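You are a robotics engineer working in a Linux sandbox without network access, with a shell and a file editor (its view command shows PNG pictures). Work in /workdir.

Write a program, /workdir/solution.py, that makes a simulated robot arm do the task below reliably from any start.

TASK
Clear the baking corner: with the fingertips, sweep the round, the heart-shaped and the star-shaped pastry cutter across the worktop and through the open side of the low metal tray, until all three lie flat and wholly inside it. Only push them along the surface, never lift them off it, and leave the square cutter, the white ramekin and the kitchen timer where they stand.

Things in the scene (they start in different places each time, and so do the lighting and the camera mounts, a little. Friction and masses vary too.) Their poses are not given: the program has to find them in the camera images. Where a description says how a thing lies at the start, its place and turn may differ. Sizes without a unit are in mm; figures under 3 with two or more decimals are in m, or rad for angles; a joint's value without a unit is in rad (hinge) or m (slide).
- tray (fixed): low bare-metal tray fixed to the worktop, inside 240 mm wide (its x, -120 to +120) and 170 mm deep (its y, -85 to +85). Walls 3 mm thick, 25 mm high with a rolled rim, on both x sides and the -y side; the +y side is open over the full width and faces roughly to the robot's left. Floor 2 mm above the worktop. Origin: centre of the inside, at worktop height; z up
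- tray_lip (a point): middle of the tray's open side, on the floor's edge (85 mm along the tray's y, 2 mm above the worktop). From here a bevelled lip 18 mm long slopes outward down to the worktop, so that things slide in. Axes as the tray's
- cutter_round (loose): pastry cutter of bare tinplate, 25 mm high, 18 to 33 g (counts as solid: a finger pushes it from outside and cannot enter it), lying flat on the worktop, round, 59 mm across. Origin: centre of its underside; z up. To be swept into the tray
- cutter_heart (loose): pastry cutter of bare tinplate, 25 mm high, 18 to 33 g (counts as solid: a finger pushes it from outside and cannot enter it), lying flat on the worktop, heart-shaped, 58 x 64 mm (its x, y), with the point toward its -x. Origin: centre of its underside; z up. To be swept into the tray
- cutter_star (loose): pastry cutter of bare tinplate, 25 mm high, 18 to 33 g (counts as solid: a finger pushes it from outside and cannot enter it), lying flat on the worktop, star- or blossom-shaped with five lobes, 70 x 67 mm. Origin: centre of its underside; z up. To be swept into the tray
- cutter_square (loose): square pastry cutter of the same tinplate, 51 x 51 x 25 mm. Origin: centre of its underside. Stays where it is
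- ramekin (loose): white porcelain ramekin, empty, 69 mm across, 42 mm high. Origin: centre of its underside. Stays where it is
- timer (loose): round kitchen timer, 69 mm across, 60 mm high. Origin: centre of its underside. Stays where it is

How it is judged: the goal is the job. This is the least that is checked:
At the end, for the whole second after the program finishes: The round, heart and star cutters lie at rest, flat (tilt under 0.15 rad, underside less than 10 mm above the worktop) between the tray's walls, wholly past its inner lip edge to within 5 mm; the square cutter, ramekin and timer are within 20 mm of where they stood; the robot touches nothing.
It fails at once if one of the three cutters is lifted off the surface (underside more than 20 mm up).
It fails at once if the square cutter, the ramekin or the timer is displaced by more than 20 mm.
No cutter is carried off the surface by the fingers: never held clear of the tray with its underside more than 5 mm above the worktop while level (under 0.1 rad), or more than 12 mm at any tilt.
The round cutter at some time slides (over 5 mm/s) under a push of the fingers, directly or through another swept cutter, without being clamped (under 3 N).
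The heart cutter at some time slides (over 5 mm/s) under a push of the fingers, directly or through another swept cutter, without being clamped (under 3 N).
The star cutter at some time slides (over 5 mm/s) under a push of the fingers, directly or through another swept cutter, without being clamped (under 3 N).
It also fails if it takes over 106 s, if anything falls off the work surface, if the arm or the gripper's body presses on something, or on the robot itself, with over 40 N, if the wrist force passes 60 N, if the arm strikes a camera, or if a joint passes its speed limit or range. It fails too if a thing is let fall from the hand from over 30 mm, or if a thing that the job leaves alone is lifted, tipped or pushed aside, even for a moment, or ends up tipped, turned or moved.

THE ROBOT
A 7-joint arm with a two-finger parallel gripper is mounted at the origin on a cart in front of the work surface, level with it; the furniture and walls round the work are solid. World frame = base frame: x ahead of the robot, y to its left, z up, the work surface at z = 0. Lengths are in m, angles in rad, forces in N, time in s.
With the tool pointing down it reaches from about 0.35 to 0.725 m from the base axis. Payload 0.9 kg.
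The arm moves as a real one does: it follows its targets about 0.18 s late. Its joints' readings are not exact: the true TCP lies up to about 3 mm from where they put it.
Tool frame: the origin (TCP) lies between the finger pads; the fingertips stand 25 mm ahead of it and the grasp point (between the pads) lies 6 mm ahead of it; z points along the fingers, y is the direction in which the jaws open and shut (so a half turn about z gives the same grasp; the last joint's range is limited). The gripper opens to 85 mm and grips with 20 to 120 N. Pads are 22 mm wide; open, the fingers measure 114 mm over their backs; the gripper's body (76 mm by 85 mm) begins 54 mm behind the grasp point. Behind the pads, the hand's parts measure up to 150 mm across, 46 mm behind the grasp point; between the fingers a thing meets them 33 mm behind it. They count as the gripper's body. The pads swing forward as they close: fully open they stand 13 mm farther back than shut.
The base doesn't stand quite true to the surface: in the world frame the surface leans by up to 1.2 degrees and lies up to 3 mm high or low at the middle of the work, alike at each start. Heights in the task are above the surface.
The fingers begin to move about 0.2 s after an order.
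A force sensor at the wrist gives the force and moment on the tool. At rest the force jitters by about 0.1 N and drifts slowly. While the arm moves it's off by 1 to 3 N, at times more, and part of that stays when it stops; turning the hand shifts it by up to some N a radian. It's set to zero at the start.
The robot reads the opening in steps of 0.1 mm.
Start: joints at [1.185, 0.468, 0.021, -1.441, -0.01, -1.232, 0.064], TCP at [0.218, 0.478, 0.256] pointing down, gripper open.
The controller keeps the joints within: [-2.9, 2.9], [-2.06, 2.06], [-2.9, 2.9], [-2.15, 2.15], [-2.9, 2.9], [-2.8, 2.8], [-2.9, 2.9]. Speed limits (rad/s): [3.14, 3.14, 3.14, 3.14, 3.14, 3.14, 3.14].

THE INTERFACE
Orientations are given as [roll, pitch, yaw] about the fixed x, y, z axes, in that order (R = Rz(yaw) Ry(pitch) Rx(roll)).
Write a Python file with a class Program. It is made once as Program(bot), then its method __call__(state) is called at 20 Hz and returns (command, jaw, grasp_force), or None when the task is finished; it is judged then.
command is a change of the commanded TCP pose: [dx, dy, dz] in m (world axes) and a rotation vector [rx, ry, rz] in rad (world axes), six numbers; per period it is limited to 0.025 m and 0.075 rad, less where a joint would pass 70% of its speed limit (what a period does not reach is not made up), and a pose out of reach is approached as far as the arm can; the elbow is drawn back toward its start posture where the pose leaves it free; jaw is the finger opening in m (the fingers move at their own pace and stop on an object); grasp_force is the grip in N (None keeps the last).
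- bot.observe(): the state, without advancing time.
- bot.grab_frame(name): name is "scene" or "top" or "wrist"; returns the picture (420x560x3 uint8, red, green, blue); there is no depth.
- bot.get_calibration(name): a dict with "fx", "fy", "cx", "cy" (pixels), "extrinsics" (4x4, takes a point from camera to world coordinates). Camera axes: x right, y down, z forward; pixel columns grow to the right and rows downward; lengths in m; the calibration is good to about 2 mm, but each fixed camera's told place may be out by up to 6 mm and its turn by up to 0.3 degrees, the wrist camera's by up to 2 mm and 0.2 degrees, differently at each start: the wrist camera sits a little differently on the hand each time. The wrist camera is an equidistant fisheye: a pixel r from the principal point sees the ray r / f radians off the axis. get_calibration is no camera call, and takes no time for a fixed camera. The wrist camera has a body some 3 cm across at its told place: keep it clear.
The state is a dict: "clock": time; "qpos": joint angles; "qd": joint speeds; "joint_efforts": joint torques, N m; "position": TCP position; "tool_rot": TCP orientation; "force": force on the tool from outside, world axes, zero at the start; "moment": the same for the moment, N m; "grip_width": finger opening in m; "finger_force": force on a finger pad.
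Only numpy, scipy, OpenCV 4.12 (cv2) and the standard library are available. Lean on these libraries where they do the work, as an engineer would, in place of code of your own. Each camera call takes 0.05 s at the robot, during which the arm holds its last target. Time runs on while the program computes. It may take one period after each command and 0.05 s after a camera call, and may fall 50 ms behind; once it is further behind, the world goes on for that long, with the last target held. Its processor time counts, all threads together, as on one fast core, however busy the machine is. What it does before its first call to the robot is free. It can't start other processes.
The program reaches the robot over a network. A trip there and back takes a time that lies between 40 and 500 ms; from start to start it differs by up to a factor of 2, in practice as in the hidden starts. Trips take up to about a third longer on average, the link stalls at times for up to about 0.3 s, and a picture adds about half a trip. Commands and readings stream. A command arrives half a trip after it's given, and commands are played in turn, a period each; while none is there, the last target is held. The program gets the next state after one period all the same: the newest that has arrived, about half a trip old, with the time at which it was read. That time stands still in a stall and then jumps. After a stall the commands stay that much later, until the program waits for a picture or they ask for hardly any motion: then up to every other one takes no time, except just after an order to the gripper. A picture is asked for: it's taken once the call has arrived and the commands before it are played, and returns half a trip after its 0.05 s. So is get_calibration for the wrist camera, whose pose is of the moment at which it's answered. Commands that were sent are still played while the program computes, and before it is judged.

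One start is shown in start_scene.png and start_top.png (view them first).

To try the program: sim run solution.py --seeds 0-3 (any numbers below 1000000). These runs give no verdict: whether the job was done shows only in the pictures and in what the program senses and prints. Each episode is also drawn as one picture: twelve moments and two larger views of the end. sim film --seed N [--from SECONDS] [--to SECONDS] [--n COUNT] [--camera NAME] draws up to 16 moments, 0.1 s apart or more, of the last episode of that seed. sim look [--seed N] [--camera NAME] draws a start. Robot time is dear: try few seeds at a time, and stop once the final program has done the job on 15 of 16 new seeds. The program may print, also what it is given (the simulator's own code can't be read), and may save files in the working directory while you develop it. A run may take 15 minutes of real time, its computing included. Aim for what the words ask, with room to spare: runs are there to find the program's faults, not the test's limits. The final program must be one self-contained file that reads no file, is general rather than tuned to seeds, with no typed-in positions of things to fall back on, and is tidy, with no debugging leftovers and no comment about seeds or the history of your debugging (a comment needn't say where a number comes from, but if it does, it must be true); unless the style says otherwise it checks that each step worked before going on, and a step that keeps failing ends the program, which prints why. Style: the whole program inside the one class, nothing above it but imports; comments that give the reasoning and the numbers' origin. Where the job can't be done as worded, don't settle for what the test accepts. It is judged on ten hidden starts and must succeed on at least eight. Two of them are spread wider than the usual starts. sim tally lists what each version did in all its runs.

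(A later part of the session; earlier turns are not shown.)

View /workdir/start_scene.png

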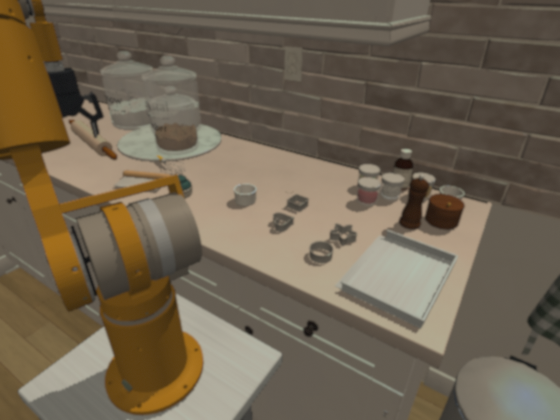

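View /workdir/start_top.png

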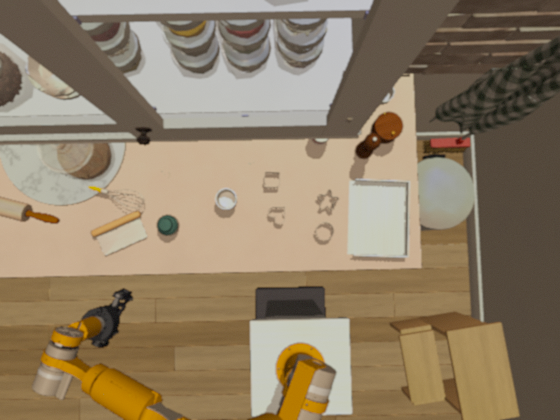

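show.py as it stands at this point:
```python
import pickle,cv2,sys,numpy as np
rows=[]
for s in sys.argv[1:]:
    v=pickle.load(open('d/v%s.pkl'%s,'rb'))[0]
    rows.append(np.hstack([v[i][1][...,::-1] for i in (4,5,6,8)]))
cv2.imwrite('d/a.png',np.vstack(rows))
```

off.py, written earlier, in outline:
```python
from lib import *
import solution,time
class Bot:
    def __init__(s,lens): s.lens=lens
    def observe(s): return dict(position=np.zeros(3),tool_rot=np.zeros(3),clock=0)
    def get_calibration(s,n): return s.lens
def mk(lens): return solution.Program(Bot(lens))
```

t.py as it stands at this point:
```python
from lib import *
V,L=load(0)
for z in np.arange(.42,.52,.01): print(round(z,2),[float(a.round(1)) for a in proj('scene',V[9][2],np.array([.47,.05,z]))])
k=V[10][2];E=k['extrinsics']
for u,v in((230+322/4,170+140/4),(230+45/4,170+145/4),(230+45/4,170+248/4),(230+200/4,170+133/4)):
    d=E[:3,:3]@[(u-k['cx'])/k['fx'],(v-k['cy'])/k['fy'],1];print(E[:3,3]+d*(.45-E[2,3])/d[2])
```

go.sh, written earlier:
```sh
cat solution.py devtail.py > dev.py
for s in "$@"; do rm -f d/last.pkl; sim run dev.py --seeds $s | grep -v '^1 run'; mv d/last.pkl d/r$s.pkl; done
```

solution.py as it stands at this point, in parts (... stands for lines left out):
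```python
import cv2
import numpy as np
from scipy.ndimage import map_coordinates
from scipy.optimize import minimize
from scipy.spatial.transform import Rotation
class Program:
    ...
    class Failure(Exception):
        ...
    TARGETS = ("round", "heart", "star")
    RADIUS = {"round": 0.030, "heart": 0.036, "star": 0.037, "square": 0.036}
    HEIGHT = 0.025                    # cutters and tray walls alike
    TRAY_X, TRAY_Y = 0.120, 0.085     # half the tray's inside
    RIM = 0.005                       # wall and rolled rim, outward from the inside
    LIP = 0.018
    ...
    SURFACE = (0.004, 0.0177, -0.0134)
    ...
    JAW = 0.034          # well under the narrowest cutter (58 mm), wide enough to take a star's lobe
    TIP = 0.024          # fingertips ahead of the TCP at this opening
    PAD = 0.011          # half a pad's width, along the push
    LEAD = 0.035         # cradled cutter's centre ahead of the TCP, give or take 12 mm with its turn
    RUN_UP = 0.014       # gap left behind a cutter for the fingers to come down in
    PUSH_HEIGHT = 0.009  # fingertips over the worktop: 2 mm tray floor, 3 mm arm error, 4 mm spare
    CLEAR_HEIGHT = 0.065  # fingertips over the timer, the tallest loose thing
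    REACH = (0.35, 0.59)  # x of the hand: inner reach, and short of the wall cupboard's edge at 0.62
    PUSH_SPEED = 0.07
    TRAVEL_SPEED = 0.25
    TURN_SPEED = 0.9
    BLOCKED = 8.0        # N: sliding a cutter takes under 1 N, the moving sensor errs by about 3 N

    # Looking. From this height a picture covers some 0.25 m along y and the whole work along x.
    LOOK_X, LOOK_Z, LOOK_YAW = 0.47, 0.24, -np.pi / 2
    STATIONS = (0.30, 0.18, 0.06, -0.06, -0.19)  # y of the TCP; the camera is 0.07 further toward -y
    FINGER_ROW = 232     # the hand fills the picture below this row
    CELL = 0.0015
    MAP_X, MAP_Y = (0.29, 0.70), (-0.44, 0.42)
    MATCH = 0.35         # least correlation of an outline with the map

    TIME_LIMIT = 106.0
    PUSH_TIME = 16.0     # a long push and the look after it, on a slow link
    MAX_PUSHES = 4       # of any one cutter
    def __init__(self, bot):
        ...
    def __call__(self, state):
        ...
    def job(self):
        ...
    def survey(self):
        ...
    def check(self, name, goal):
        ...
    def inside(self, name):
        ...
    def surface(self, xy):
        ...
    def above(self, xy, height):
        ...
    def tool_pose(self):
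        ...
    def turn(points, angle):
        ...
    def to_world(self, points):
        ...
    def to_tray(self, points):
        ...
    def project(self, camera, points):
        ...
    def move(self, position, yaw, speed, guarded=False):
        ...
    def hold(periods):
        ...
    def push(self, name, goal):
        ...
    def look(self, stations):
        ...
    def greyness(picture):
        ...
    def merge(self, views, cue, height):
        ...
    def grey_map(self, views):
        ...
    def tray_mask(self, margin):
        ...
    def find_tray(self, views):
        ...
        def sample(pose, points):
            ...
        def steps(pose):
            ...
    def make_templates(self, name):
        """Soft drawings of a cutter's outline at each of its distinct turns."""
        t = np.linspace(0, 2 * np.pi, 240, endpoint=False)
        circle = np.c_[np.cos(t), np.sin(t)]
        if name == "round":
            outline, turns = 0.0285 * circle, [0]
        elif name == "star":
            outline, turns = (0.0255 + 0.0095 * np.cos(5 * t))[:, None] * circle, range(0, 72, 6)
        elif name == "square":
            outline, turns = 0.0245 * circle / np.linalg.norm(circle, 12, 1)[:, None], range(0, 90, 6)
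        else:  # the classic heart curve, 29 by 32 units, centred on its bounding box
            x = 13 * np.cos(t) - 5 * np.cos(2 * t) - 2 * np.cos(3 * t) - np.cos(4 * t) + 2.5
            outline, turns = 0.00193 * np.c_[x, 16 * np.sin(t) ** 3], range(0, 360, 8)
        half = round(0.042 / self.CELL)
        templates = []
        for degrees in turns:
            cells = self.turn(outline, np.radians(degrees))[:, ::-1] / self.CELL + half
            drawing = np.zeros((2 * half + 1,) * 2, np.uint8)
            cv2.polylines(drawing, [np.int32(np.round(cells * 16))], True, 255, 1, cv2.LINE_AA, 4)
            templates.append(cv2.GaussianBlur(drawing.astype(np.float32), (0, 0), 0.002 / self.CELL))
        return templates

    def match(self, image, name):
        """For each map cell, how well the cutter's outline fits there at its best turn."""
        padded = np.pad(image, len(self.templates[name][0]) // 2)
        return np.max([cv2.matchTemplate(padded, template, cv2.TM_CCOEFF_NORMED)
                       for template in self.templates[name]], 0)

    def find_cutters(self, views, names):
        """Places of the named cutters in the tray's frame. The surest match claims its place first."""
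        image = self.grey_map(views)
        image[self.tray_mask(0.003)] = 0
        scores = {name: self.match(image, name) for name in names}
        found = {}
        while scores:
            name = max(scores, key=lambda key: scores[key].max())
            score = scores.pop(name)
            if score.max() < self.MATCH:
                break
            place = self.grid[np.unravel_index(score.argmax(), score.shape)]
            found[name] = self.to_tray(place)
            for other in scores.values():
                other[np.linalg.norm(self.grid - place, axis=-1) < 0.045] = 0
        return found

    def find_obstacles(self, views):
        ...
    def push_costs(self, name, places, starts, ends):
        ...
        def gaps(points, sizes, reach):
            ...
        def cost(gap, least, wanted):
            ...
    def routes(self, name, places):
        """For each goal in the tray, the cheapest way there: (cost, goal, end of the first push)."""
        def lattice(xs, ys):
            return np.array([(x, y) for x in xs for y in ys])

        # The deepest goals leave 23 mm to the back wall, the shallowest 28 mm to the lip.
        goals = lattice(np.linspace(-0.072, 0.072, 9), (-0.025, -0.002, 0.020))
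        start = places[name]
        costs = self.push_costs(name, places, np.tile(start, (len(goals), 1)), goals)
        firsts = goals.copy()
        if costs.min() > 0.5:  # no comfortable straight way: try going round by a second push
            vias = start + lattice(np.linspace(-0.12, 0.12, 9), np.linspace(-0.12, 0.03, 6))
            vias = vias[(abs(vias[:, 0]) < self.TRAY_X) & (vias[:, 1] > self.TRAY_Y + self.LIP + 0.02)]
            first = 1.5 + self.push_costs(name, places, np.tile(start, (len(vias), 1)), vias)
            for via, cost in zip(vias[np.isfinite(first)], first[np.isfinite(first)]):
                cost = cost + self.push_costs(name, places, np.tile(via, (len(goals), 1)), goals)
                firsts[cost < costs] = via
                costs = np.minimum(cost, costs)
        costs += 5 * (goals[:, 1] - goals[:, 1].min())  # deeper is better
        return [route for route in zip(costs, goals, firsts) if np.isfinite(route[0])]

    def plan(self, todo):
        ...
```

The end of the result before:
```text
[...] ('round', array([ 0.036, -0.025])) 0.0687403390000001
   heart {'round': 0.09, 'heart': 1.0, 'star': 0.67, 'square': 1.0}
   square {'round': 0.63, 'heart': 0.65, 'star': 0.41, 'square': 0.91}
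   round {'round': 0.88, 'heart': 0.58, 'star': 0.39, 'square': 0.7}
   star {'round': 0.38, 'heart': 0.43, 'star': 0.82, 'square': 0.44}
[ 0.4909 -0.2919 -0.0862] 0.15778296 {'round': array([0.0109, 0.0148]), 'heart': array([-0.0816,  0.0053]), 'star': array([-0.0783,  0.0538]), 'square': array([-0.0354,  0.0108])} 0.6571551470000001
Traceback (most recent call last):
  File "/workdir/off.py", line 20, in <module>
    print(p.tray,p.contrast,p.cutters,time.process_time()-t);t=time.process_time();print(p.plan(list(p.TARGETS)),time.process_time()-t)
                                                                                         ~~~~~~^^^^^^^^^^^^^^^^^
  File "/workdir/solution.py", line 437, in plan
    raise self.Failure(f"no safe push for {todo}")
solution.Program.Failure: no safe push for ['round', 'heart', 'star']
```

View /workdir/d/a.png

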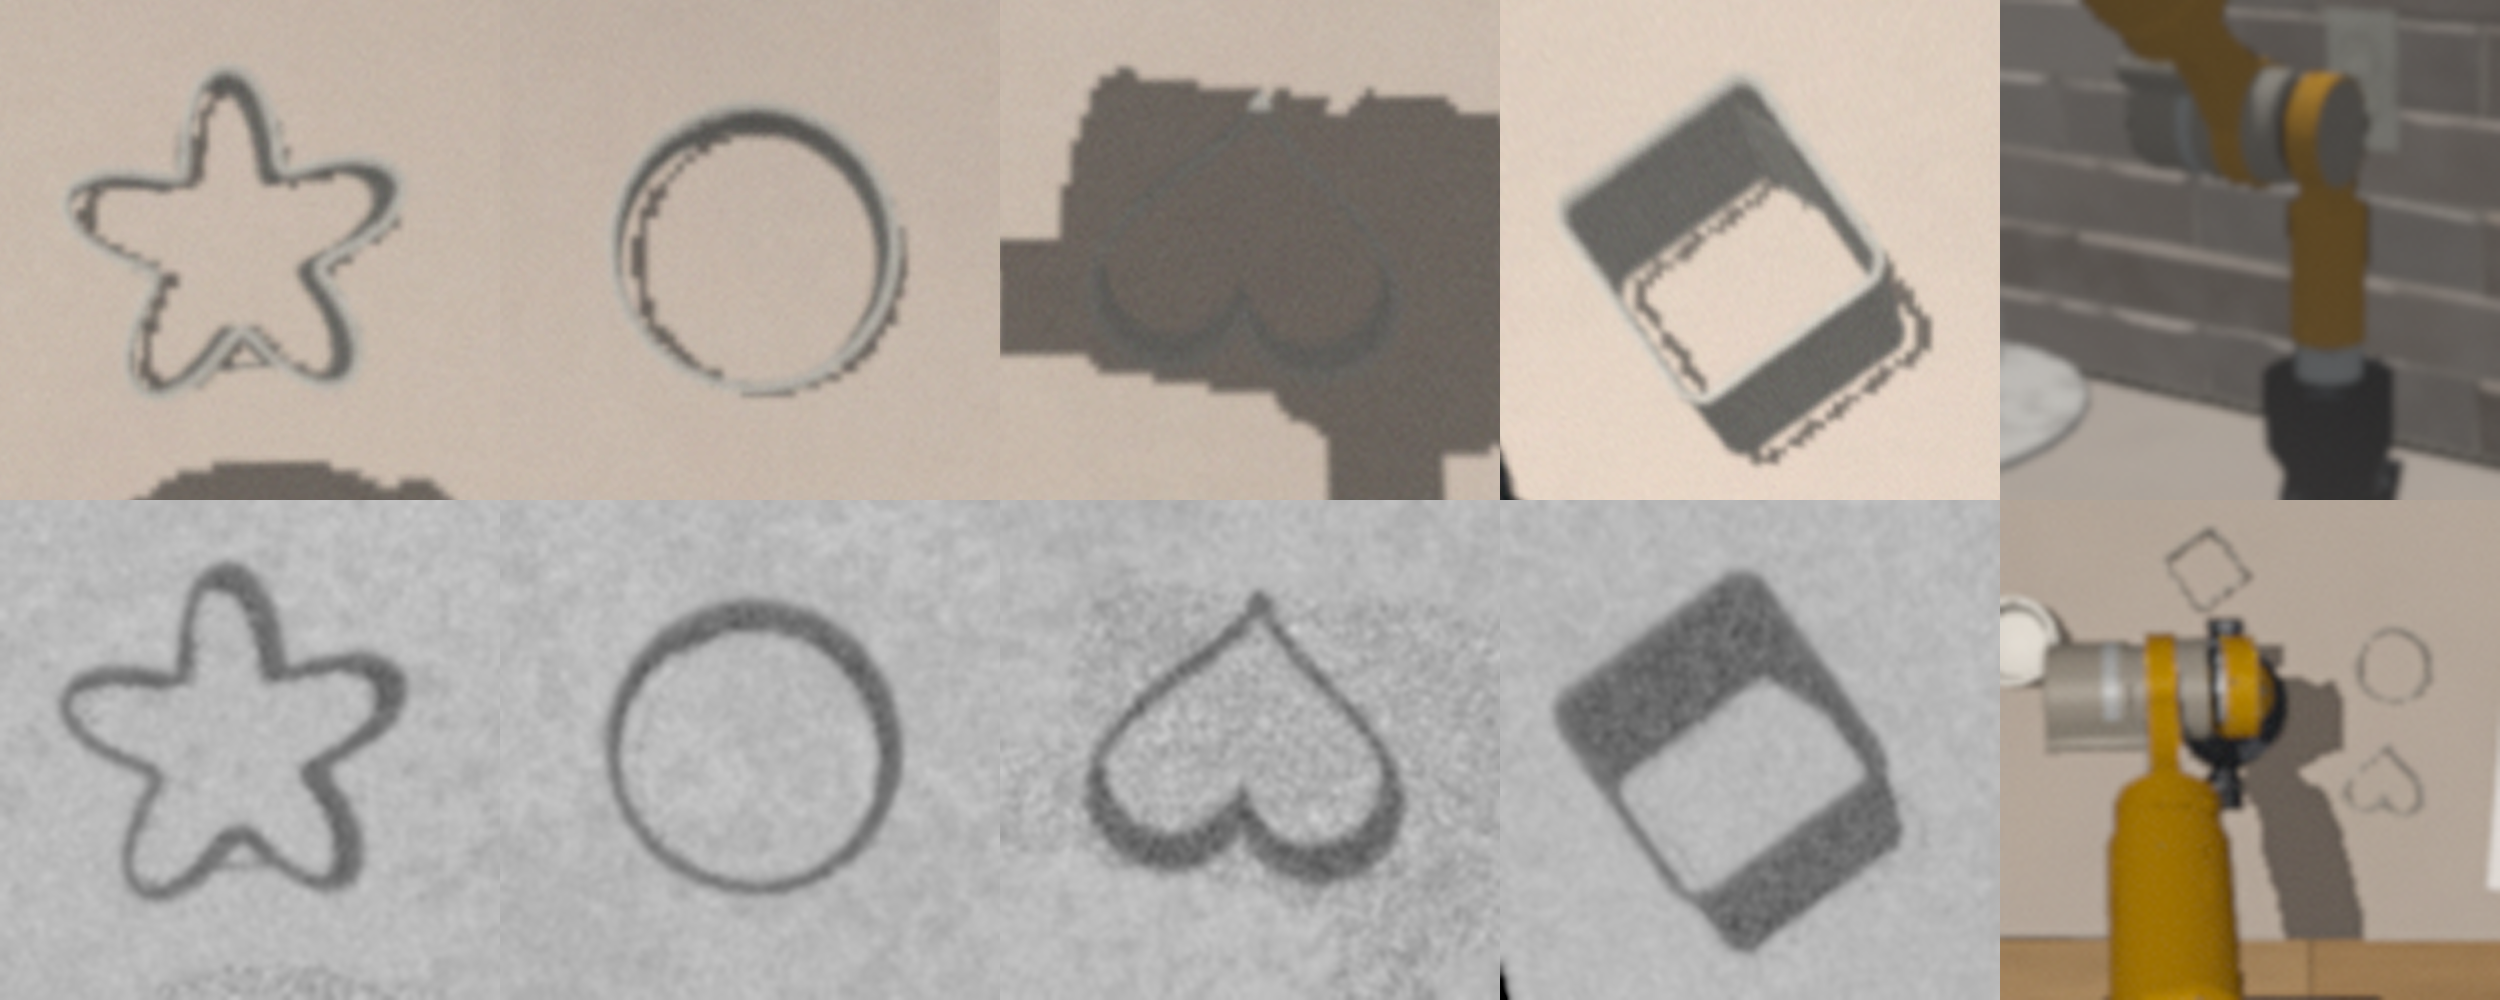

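```bash
cd /workdir; python3 - <<'E'
s=open('solution.py').read()
a=s.index('        padded = np.pad(image, len');b=s.index('    def find_cutters')
s=s[:a]+'''        size = self.templates[name][0].shape
        padded = np.pad(image, size[0] // 2)
        fit = np.max([cv2.matchTemplate(padded, template, cv2.TM_CCORR)
                      for template in self.templates[name]], 0)
        # Normalised correlation, with a floor under the variance so that blank places score nothing.
        variance = cv2.blur(image ** 2, size) - cv2.blur(image, size) ** 2
        return fit / (size[0] * np.sqrt(variance + 0.05 ** 2))

'''+s[b:]
s=s.replace('''            templates.append(cv2.GaussianBlur(drawing.astype(np.float32), (0, 0), 0.002 / self.CELL))
''','''            drawing = cv2.GaussianBlur(drawing.astype(np.float32), (0, 0), 0.002 / self.CELL)
            drawing -= drawing.mean()
            templates.append(drawing / np.linalg.norm(drawing))
''')
s=s.replace("REACH = (0.35, 0.59)","REACH = (0.35, 0.60)")
open('solution.py','w').write(s)
E
python3 off.py
```

View /workdir/d/a.png

```text
[ 0.4549 -0.2816 -0.1124] 0.11916131 {'round': array([0.0458, 0.1975]), 'heart': array([-0.0447,  0.1964]), 'star': array([0.0106, 0.3219]), 'square': array([0.1048, 0.3566])} 0.531006282
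('round', array([ 0.054, -0.025])) 0.34316835199999995
   round {'round': 0.88, 'heart': 0.54, 'star': 0.34, 'square': 0.66}
   heart {'round': 0.42, 'heart': 0.88, 'star': 0.37, 'square': 0.59}
   star {'round': 0.37, 'heart': 0.39, 'star': 0.85, 'square': 0.42}
   square {'round': 0.55, 'heart': 0.51, 'star': 0.45, 'square': 0.65}
[ 0.4527 -0.2838 -0.0038] 0.121626735 {'heart': array([-0.008 ,  0.3238]), 'square': array([-0.0027,  0.4978]), 'round': array([0.0481, 0.1695]), 'star': array([-0.0508,  0.1451])} 0.46947041
('star', array([ 0.054, -0.025])) 0.4987507720000002
   heart {'round': 0.48, 'heart': 0.88, 'star': 0.44, 'square': 0.63}
   square {'round': 0.6, 'heart': 0.61, 'star': 0.38, 'square': 0.86}
   round {'round': 0.84, 'heart': 0.55, 'star': 0.37, 'square': 0.67}
   star {'round': 0.36, 'heart': 0.42, 'star': 0.79, 'square': 0.42}
[ 0.4909 -0.2919 -0.0862] 0.15778296 {'round': array([-0.0149,  0.3303]), 'heart': array([-0.0466,  0.1921]), 'star': array([0.05  , 0.1718]), 'square': array([0.1174, 0.3508])} 0.4586185279999997
('heart', array([-0.054, -0.025])) 0.6183843930000004
   round {'round': 0.83, 'heart': 0.54, 'star': 0.36, 'square': 0.67}
   heart {'round': 0.49, 'heart': 0.83, 'star': 0.39, 'square': 0.6}
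   star {'round': 0.43, 'heart': 0.44, 'star': 0.78, 'square': 0.48}
   square {'round': 0.61, 'heart': 0.54, 'star': 0.47, 'square': 0.62}
[ 0.4754 -0.3221 -0.0351] 0.14828709 {'heart': array([-0.0068,  0.338 ]), 'star': array([-0.0544,  0.1563]), 'round': array([0.0402, 0.1551]), 'square': array([0.0447, 0.496 ])} 0.44330183500000064
('round', array([ 0.054, -0.025])) 0.38004013199999953
   heart {'round': 0.49, 'heart': 0.86, 'star': 0.37, 'square': 0.63}
   star {'round': 0.37, 'heart': 0.41, 'star': 0.86, 'square': 0.43}
   round {'round': 0.85, 'heart': 0.53, 'star': 0.34, 'square': 0.64}
   square {'round': 0.57, 'heart': 0.62, 'star': 0.4, 'square': 0.81}
```

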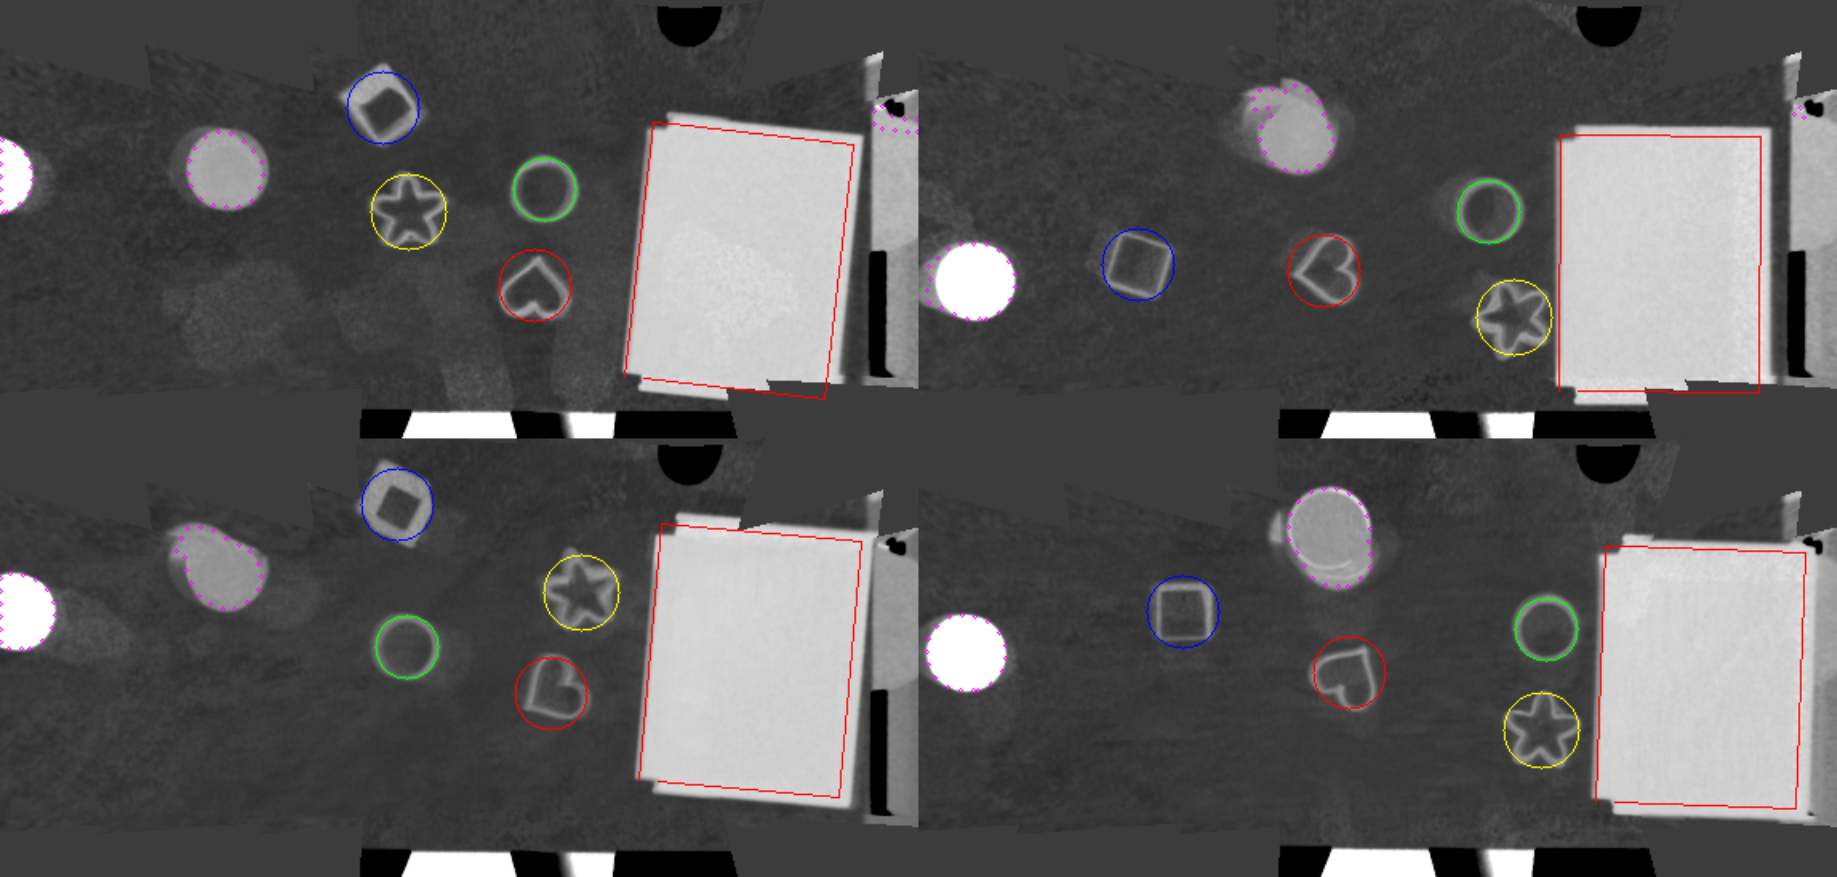

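```bash
cd /workdir; python3 - <<'E'
s=open('solution.py').read()
s=s.replace("0.47, 0.24, -np.pi","0.50, 0.24, -np.pi")
s=s.replace("        costs += 5 * (goals[:, 1] - goals[:, 1].min())  # deeper is better\n","        # Deeper is better, and so is meeting the lip squarely.\n        costs += 5 * (goals[:, 1] - goals[:, 1].min()) + 2 * abs(goals[:, 0] - start[0])\n")
open('solution.py','w').write(s)
E
bash go.sh 0 20 25
cat > show.py <<'E'
import pickle,cv2,sys,numpy as np
rows=[]
for s in sys.argv[1:]:
    r=pickle.load(open('d/r%s.pkl'%s,'rb'))
    L=r['looks']
    rows.append(np.hstack([v[0][:260,:,::-1] for l in L[-2:] for v in l[-2:]]))
cv2.imwrite('d/a.png',np.vstack(rows))
E
python3 show.py 0 20 25
```

View /workdir/d/a.png

```text
seed 0: ran (47.52 s, 0.57 s of it while the program computed)
  peaks (forces smoothed over 0.04 s; joint_speed as a share of its limit): {'wrist_N': 0.93, 'joint_speed': 0.21}
  printed:
    t=10.6 {'round': [46.0, 196.0], 'heart': [-44.0, 195.0], 'square': [107.0, 353.0], 'star': [12.0, 321.0]} -> round [ 18. -25.] cpu 0.31
    t=22.5 {'round': [18.0, -25.0], 'heart': [-44.0, 195.0], 'square': [107.0, 353.0], 'star': [12.0, 321.0]} -> heart [-54.  -2.] cpu 0.12
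    t=33.5 {'round': [18.0, -25.0], 'heart': [-54.0, -2.0], 'square': [107.0, 353.0], 'star': [12.0, 321.0]} -> star [72. 20.] cpu 0.00
    Done: the round, heart and star cutters are in the tray.
seed 0 drawn, picture: /workdir/pics/film_6_0.png
seed 20: ran (47.35 s, 1.09 s of it while the program computed)
  peaks (forces smoothed over 0.04 s; joint_speed as a share of its limit): {'wrist_N': 1.0, 'joint_speed': 0.22}
  printed:
    t=10.7 {'heart': [-8.0, 323.0], 'square': [-2.0, 498.0], 'star': [-51.0, 144.0], 'round': [48.0, 169.0]} -> star [-54. -25.] cpu 0.56
    t=22.4 {'heart': [-8.0, 323.0], 'square': [-2.0, 498.0], 'star': [-54.0, -25.0], 'round': [48.0, 169.0]} -> round [ 72. -25.] cpu 0.22
    t=33.3 {'heart': [-8.0, 323.0], 'square': [-2.0, 498.0], 'star': [-54.0, -25.0], 'round': [72.0, -25.0]} -> heart [18. 20.] cpu 0.00
    Done: the round, heart and star cutters are in the tray.
seed 20 drawn, picture: /workdir/pics/film_7_20.png
seed 25: ran (49.52 s, 0.92 s of it while the program computed)
  peaks (forces smoothed over 0.04 s; joint_speed as a share of its limit): {'wrist_N': 1.28, 'joint_speed': 0.22}
  printed:
    t=11.7 {'star': [-53.0, 155.0], 'round': [41.0, 154.0], 'square': [47.0, 495.0], 'heart': [-7.0, 337.0]} -> star [-54. -25.] cpu 0.69
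    t=23.8 {'star': [-54.0, -25.0], 'round': [41.0, 154.0], 'square': [47.0, 495.0], 'heart': [-7.0, 337.0]} -> round [ 72. -25.] cpu 0.12
    t=34.9 {'star': [-54.0, -25.0], 'round': [72.0, -25.0], 'square': [47.0, 495.0], 'heart': [-7.0, 337.0]} -> heart [18. 20.] cpu 0.01
    Done: the round, heart and star cutters are in the tray.
seed 25 drawn, picture: /workdir/pics/film_8_25.png
```

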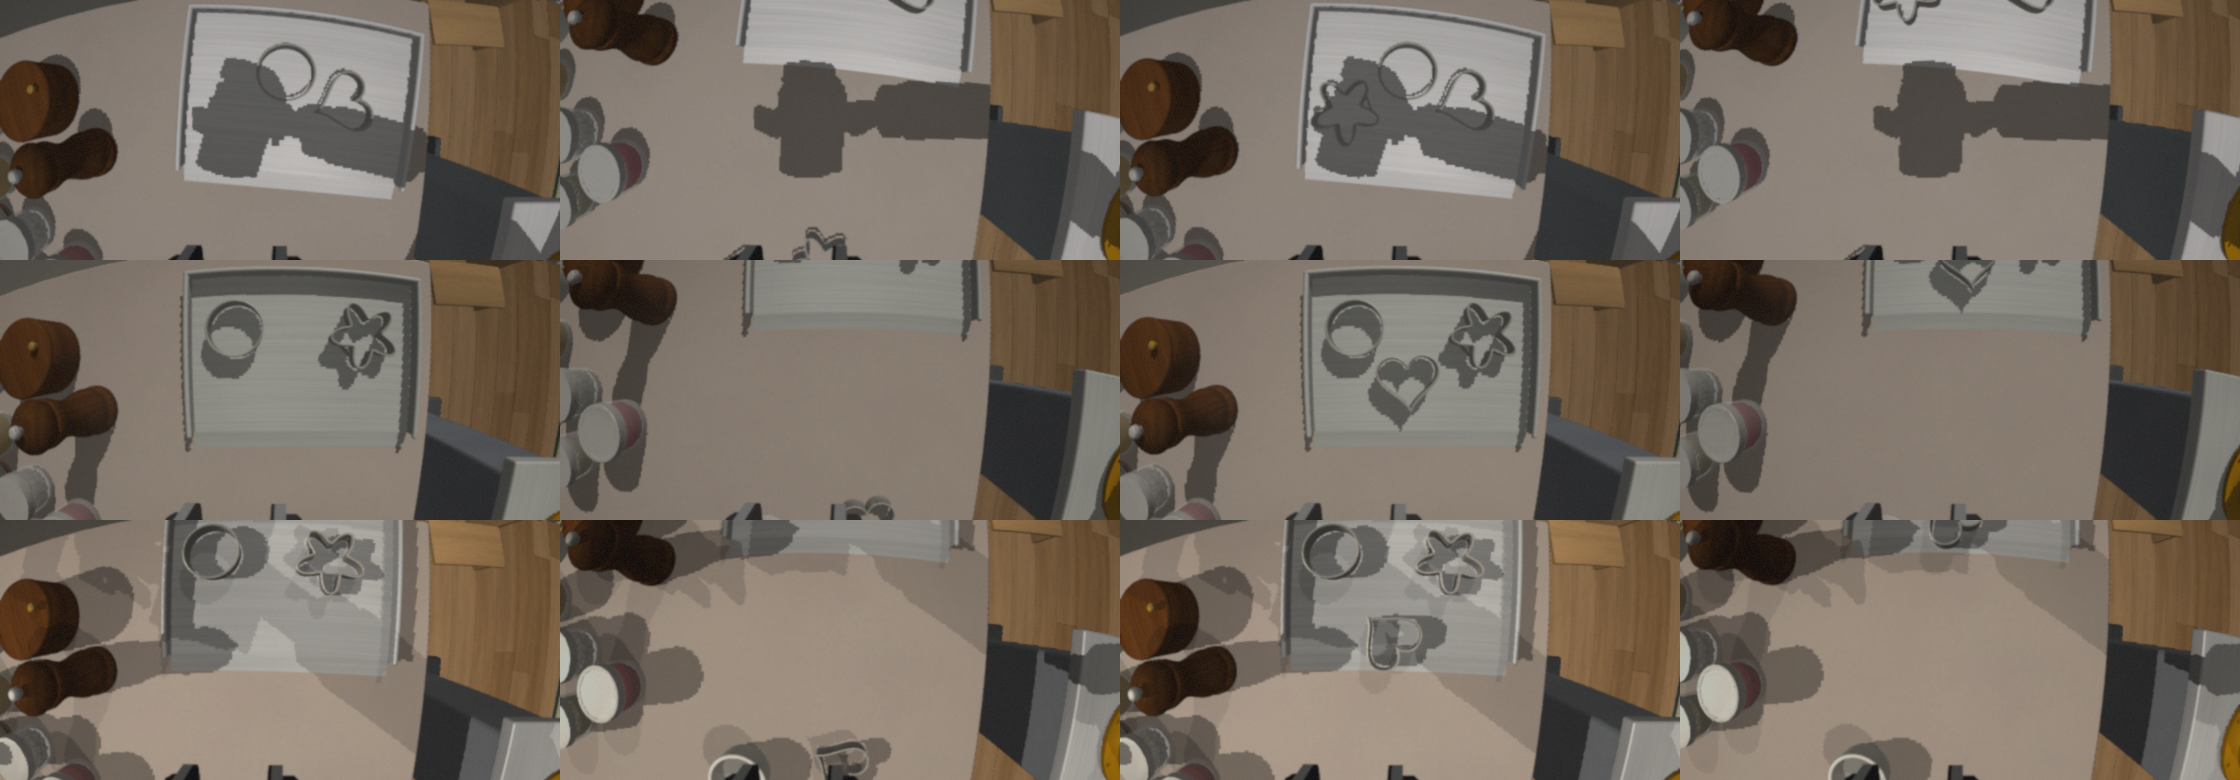

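```bash
cd /workdir; sim film --seed 25 --from 37 --to 46 --n 16 --camera wrist
```

```text
picture: /workdir/pics/part_0_25.png
```

View /workdir/pics/part_0_25.png

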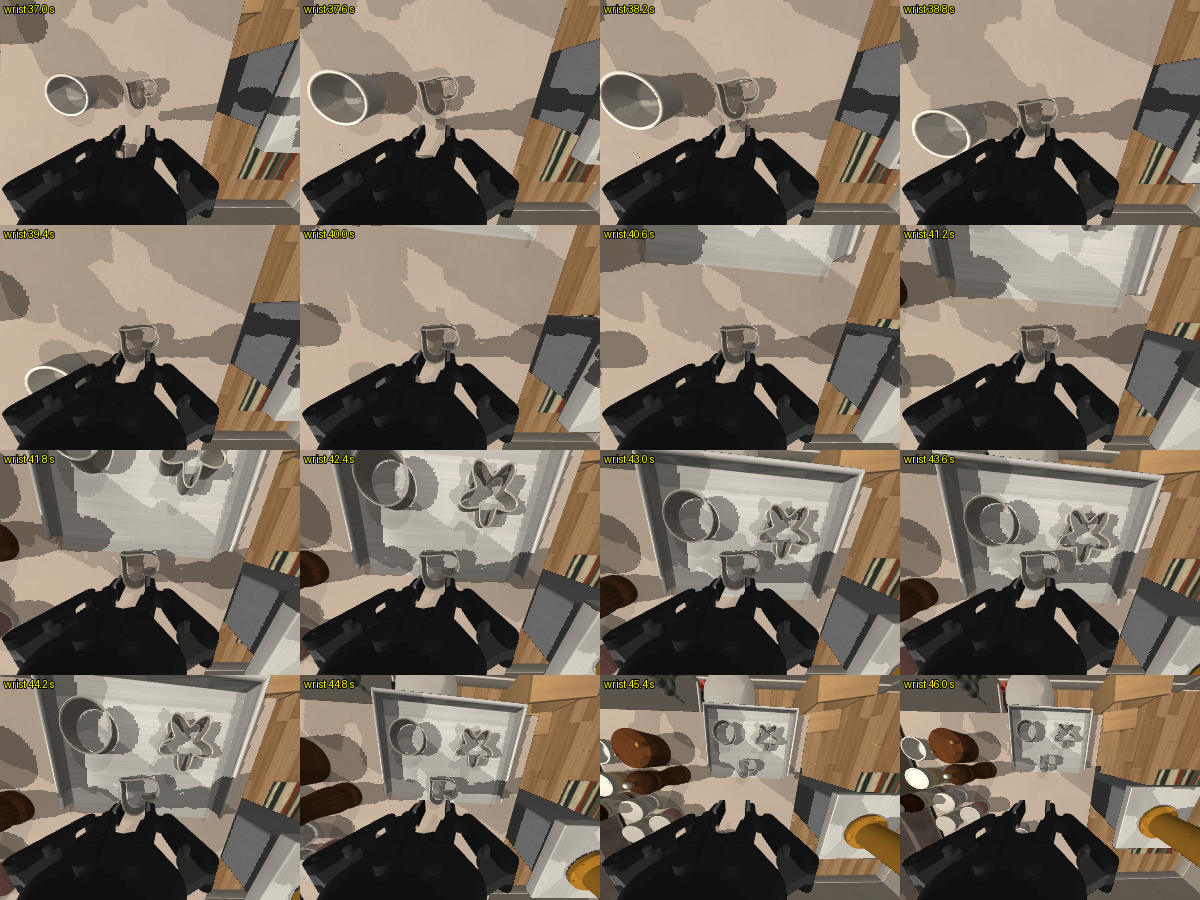

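```bash
cd /workdir; cat > t.py <<'E'
from off import *
def lum(pic): return np.log(cv2.GaussianBlur(pic.astype('f4').mean(2),(0,0),.6)+4)
def cueA(pic):
    l=np.clip((lum(pic)-2.5)*80,0,255).astype('u1');return np.minimum(abs(l.astype('f4')-cv2.medianBlur(l,9))/80,.15)/.15
def cueB(pic):
    l=lum(pic);k=cv2.getStructuringElement(cv2.MORPH_ELLIPSE,(7,7))
    return np.minimum(cv2.morphologyEx(l,cv2.MORPH_BLACKHAT,k),.2)/.2
def cueC(pic):
    l=lum(pic);k=cv2.getStructuringElement(cv2.MORPH_ELLIPSE,(5,5))
    return np.minimum(cv2.morphologyEx(l,cv2.MORPH_TOPHAT,k),.2)/.2
def cueD(pic): return (cueB(pic)+cueC(pic))/1.5
def cueE(pic):
    g=solution.Program.greyness(pic);return (np.median(g[100:160,230:330])-g)*20
rows=[]
for s in (0,20,25):
    r=pickle.load(open('d/r%s.pkl'%s,'rb'));p=mk(r['lens']);p.find_tray(r['looks'][0]);v=r['looks'][-1];row=[]
    for cue in (cueA,cueB,cueC,cueD,cueE):
        g=np.nan_to_num(p.merge(v[:1],cue,.02));T=p.to_tray(p.grid);g[(abs(T[...,0])>.115)|(T[...,1]<-.08)]=0
        out=[]
        for n in p.TARGETS:
            S=p.match(g,n);S[~p.tray_mask(0)]=0;i=np.unravel_index(S.argmax(),S.shape);b=S.max();S[np.linalg.norm(T-T[i],axis=-1)<.015]=0
            out.append((n,(T[i]*1e3).round().tolist(),round(float(b),2),round(float(S.max()),2)))
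        print(s,cue.__name__,out);row.append(cv2.resize(np.clip(g[10:230,20:200]*230,0,255).astype('u1')[::-1,::-1],None,fx=2,fy=2))
    rows.append(np.hstack(row))
cv2.imwrite('d/a.png',np.vstack(rows))
E
python3 t.py
```

View /workdir/d/a.png

```text
0 cueA [('round', [19.0, -21.0], 0.56, 0.3), ('heart', [-39.0, 4.0], 0.61, 0.39), ('star', [76.0, 24.0], 0.58, 0.25)]
0 cueB [('round', [17.0, -21.0], 0.62, 0.28), ('heart', [-40.0, 5.0], 0.68, 0.43), ('star', [76.0, 24.0], 0.75, 0.26)]
0 cueC [('round', [84.0, 34.0], 0.25, 0.18), ('heart', [124.0, 11.0], 0.29, 0.29), ('star', [96.0, 54.0], 0.22, 0.21)]
0 cueD [('round', [19.0, -21.0], 0.59, 0.3), ('heart', [-40.0, 5.0], 0.69, 0.41), ('star', [76.0, 24.0], 0.69, 0.26)]
0 cueE [('round', [17.0, -21.0], 0.7, 0.31), ('heart', [-41.0, 5.0], 0.73, 0.45), ('star', [76.0, 24.0], 0.77, 0.3)]
20 cueA [('round', [70.0, -20.0], 0.5, 0.25), ('heart', [-57.0, -21.0], 0.42, 0.42), ('star', [-59.0, -18.0], 0.62, 0.29)]
20 cueB [('round', [70.0, -20.0], 0.55, 0.28), ('heart', [81.0, -17.0], 0.43, 0.38), ('star', [-59.0, -18.0], 0.64, 0.29)]
20 cueC [('round', [69.0, -17.0], 0.35, 0.24), ('heart', [-60.0, -19.0], 0.4, 0.33), ('star', [-59.0, -16.0], 0.32, 0.23)]
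20 cueD [('round', [70.0, -20.0], 0.52, 0.3), ('heart', [-57.0, -19.0], 0.48, 0.44), ('star', [-59.0, -18.0], 0.64, 0.32)]
20 cueE [('round', [72.0, -23.0], 0.79, 0.43), ('heart', [18.0, 35.0], 0.78, 0.47), ('star', [-60.0, -19.0], 0.82, 0.32)]
25 cueA [('round', [72.0, -21.0], 0.61, 0.38), ('heart', [14.0, 64.0], 0.56, 0.47), ('star', [-46.0, -14.0], 0.68, 0.32)]
25 cueB [('round', [71.0, -21.0], 0.67, 0.33), ('heart', [14.0, 64.0], 0.52, 0.49), ('star', [-45.0, -14.0], 0.65, 0.32)]
25 cueC [('round', [71.0, -15.0], 0.37, 0.27), ('heart', [11.0, 64.0], 0.42, 0.41), ('star', [-48.0, -17.0], 0.48, 0.28)]
25 cueD [('round', [71.0, -21.0], 0.69, 0.4), ('heart', [13.0, 64.0], 0.62, 0.51), ('star', [-46.0, -14.0], 0.72, 0.36)]
25 cueE [('round', [74.0, -22.0], 0.87, 0.3), ('heart', [83.0, -19.0], 0.51, 0.49), ('star', [-46.0, -16.0], 0.88, 0.33)]
```

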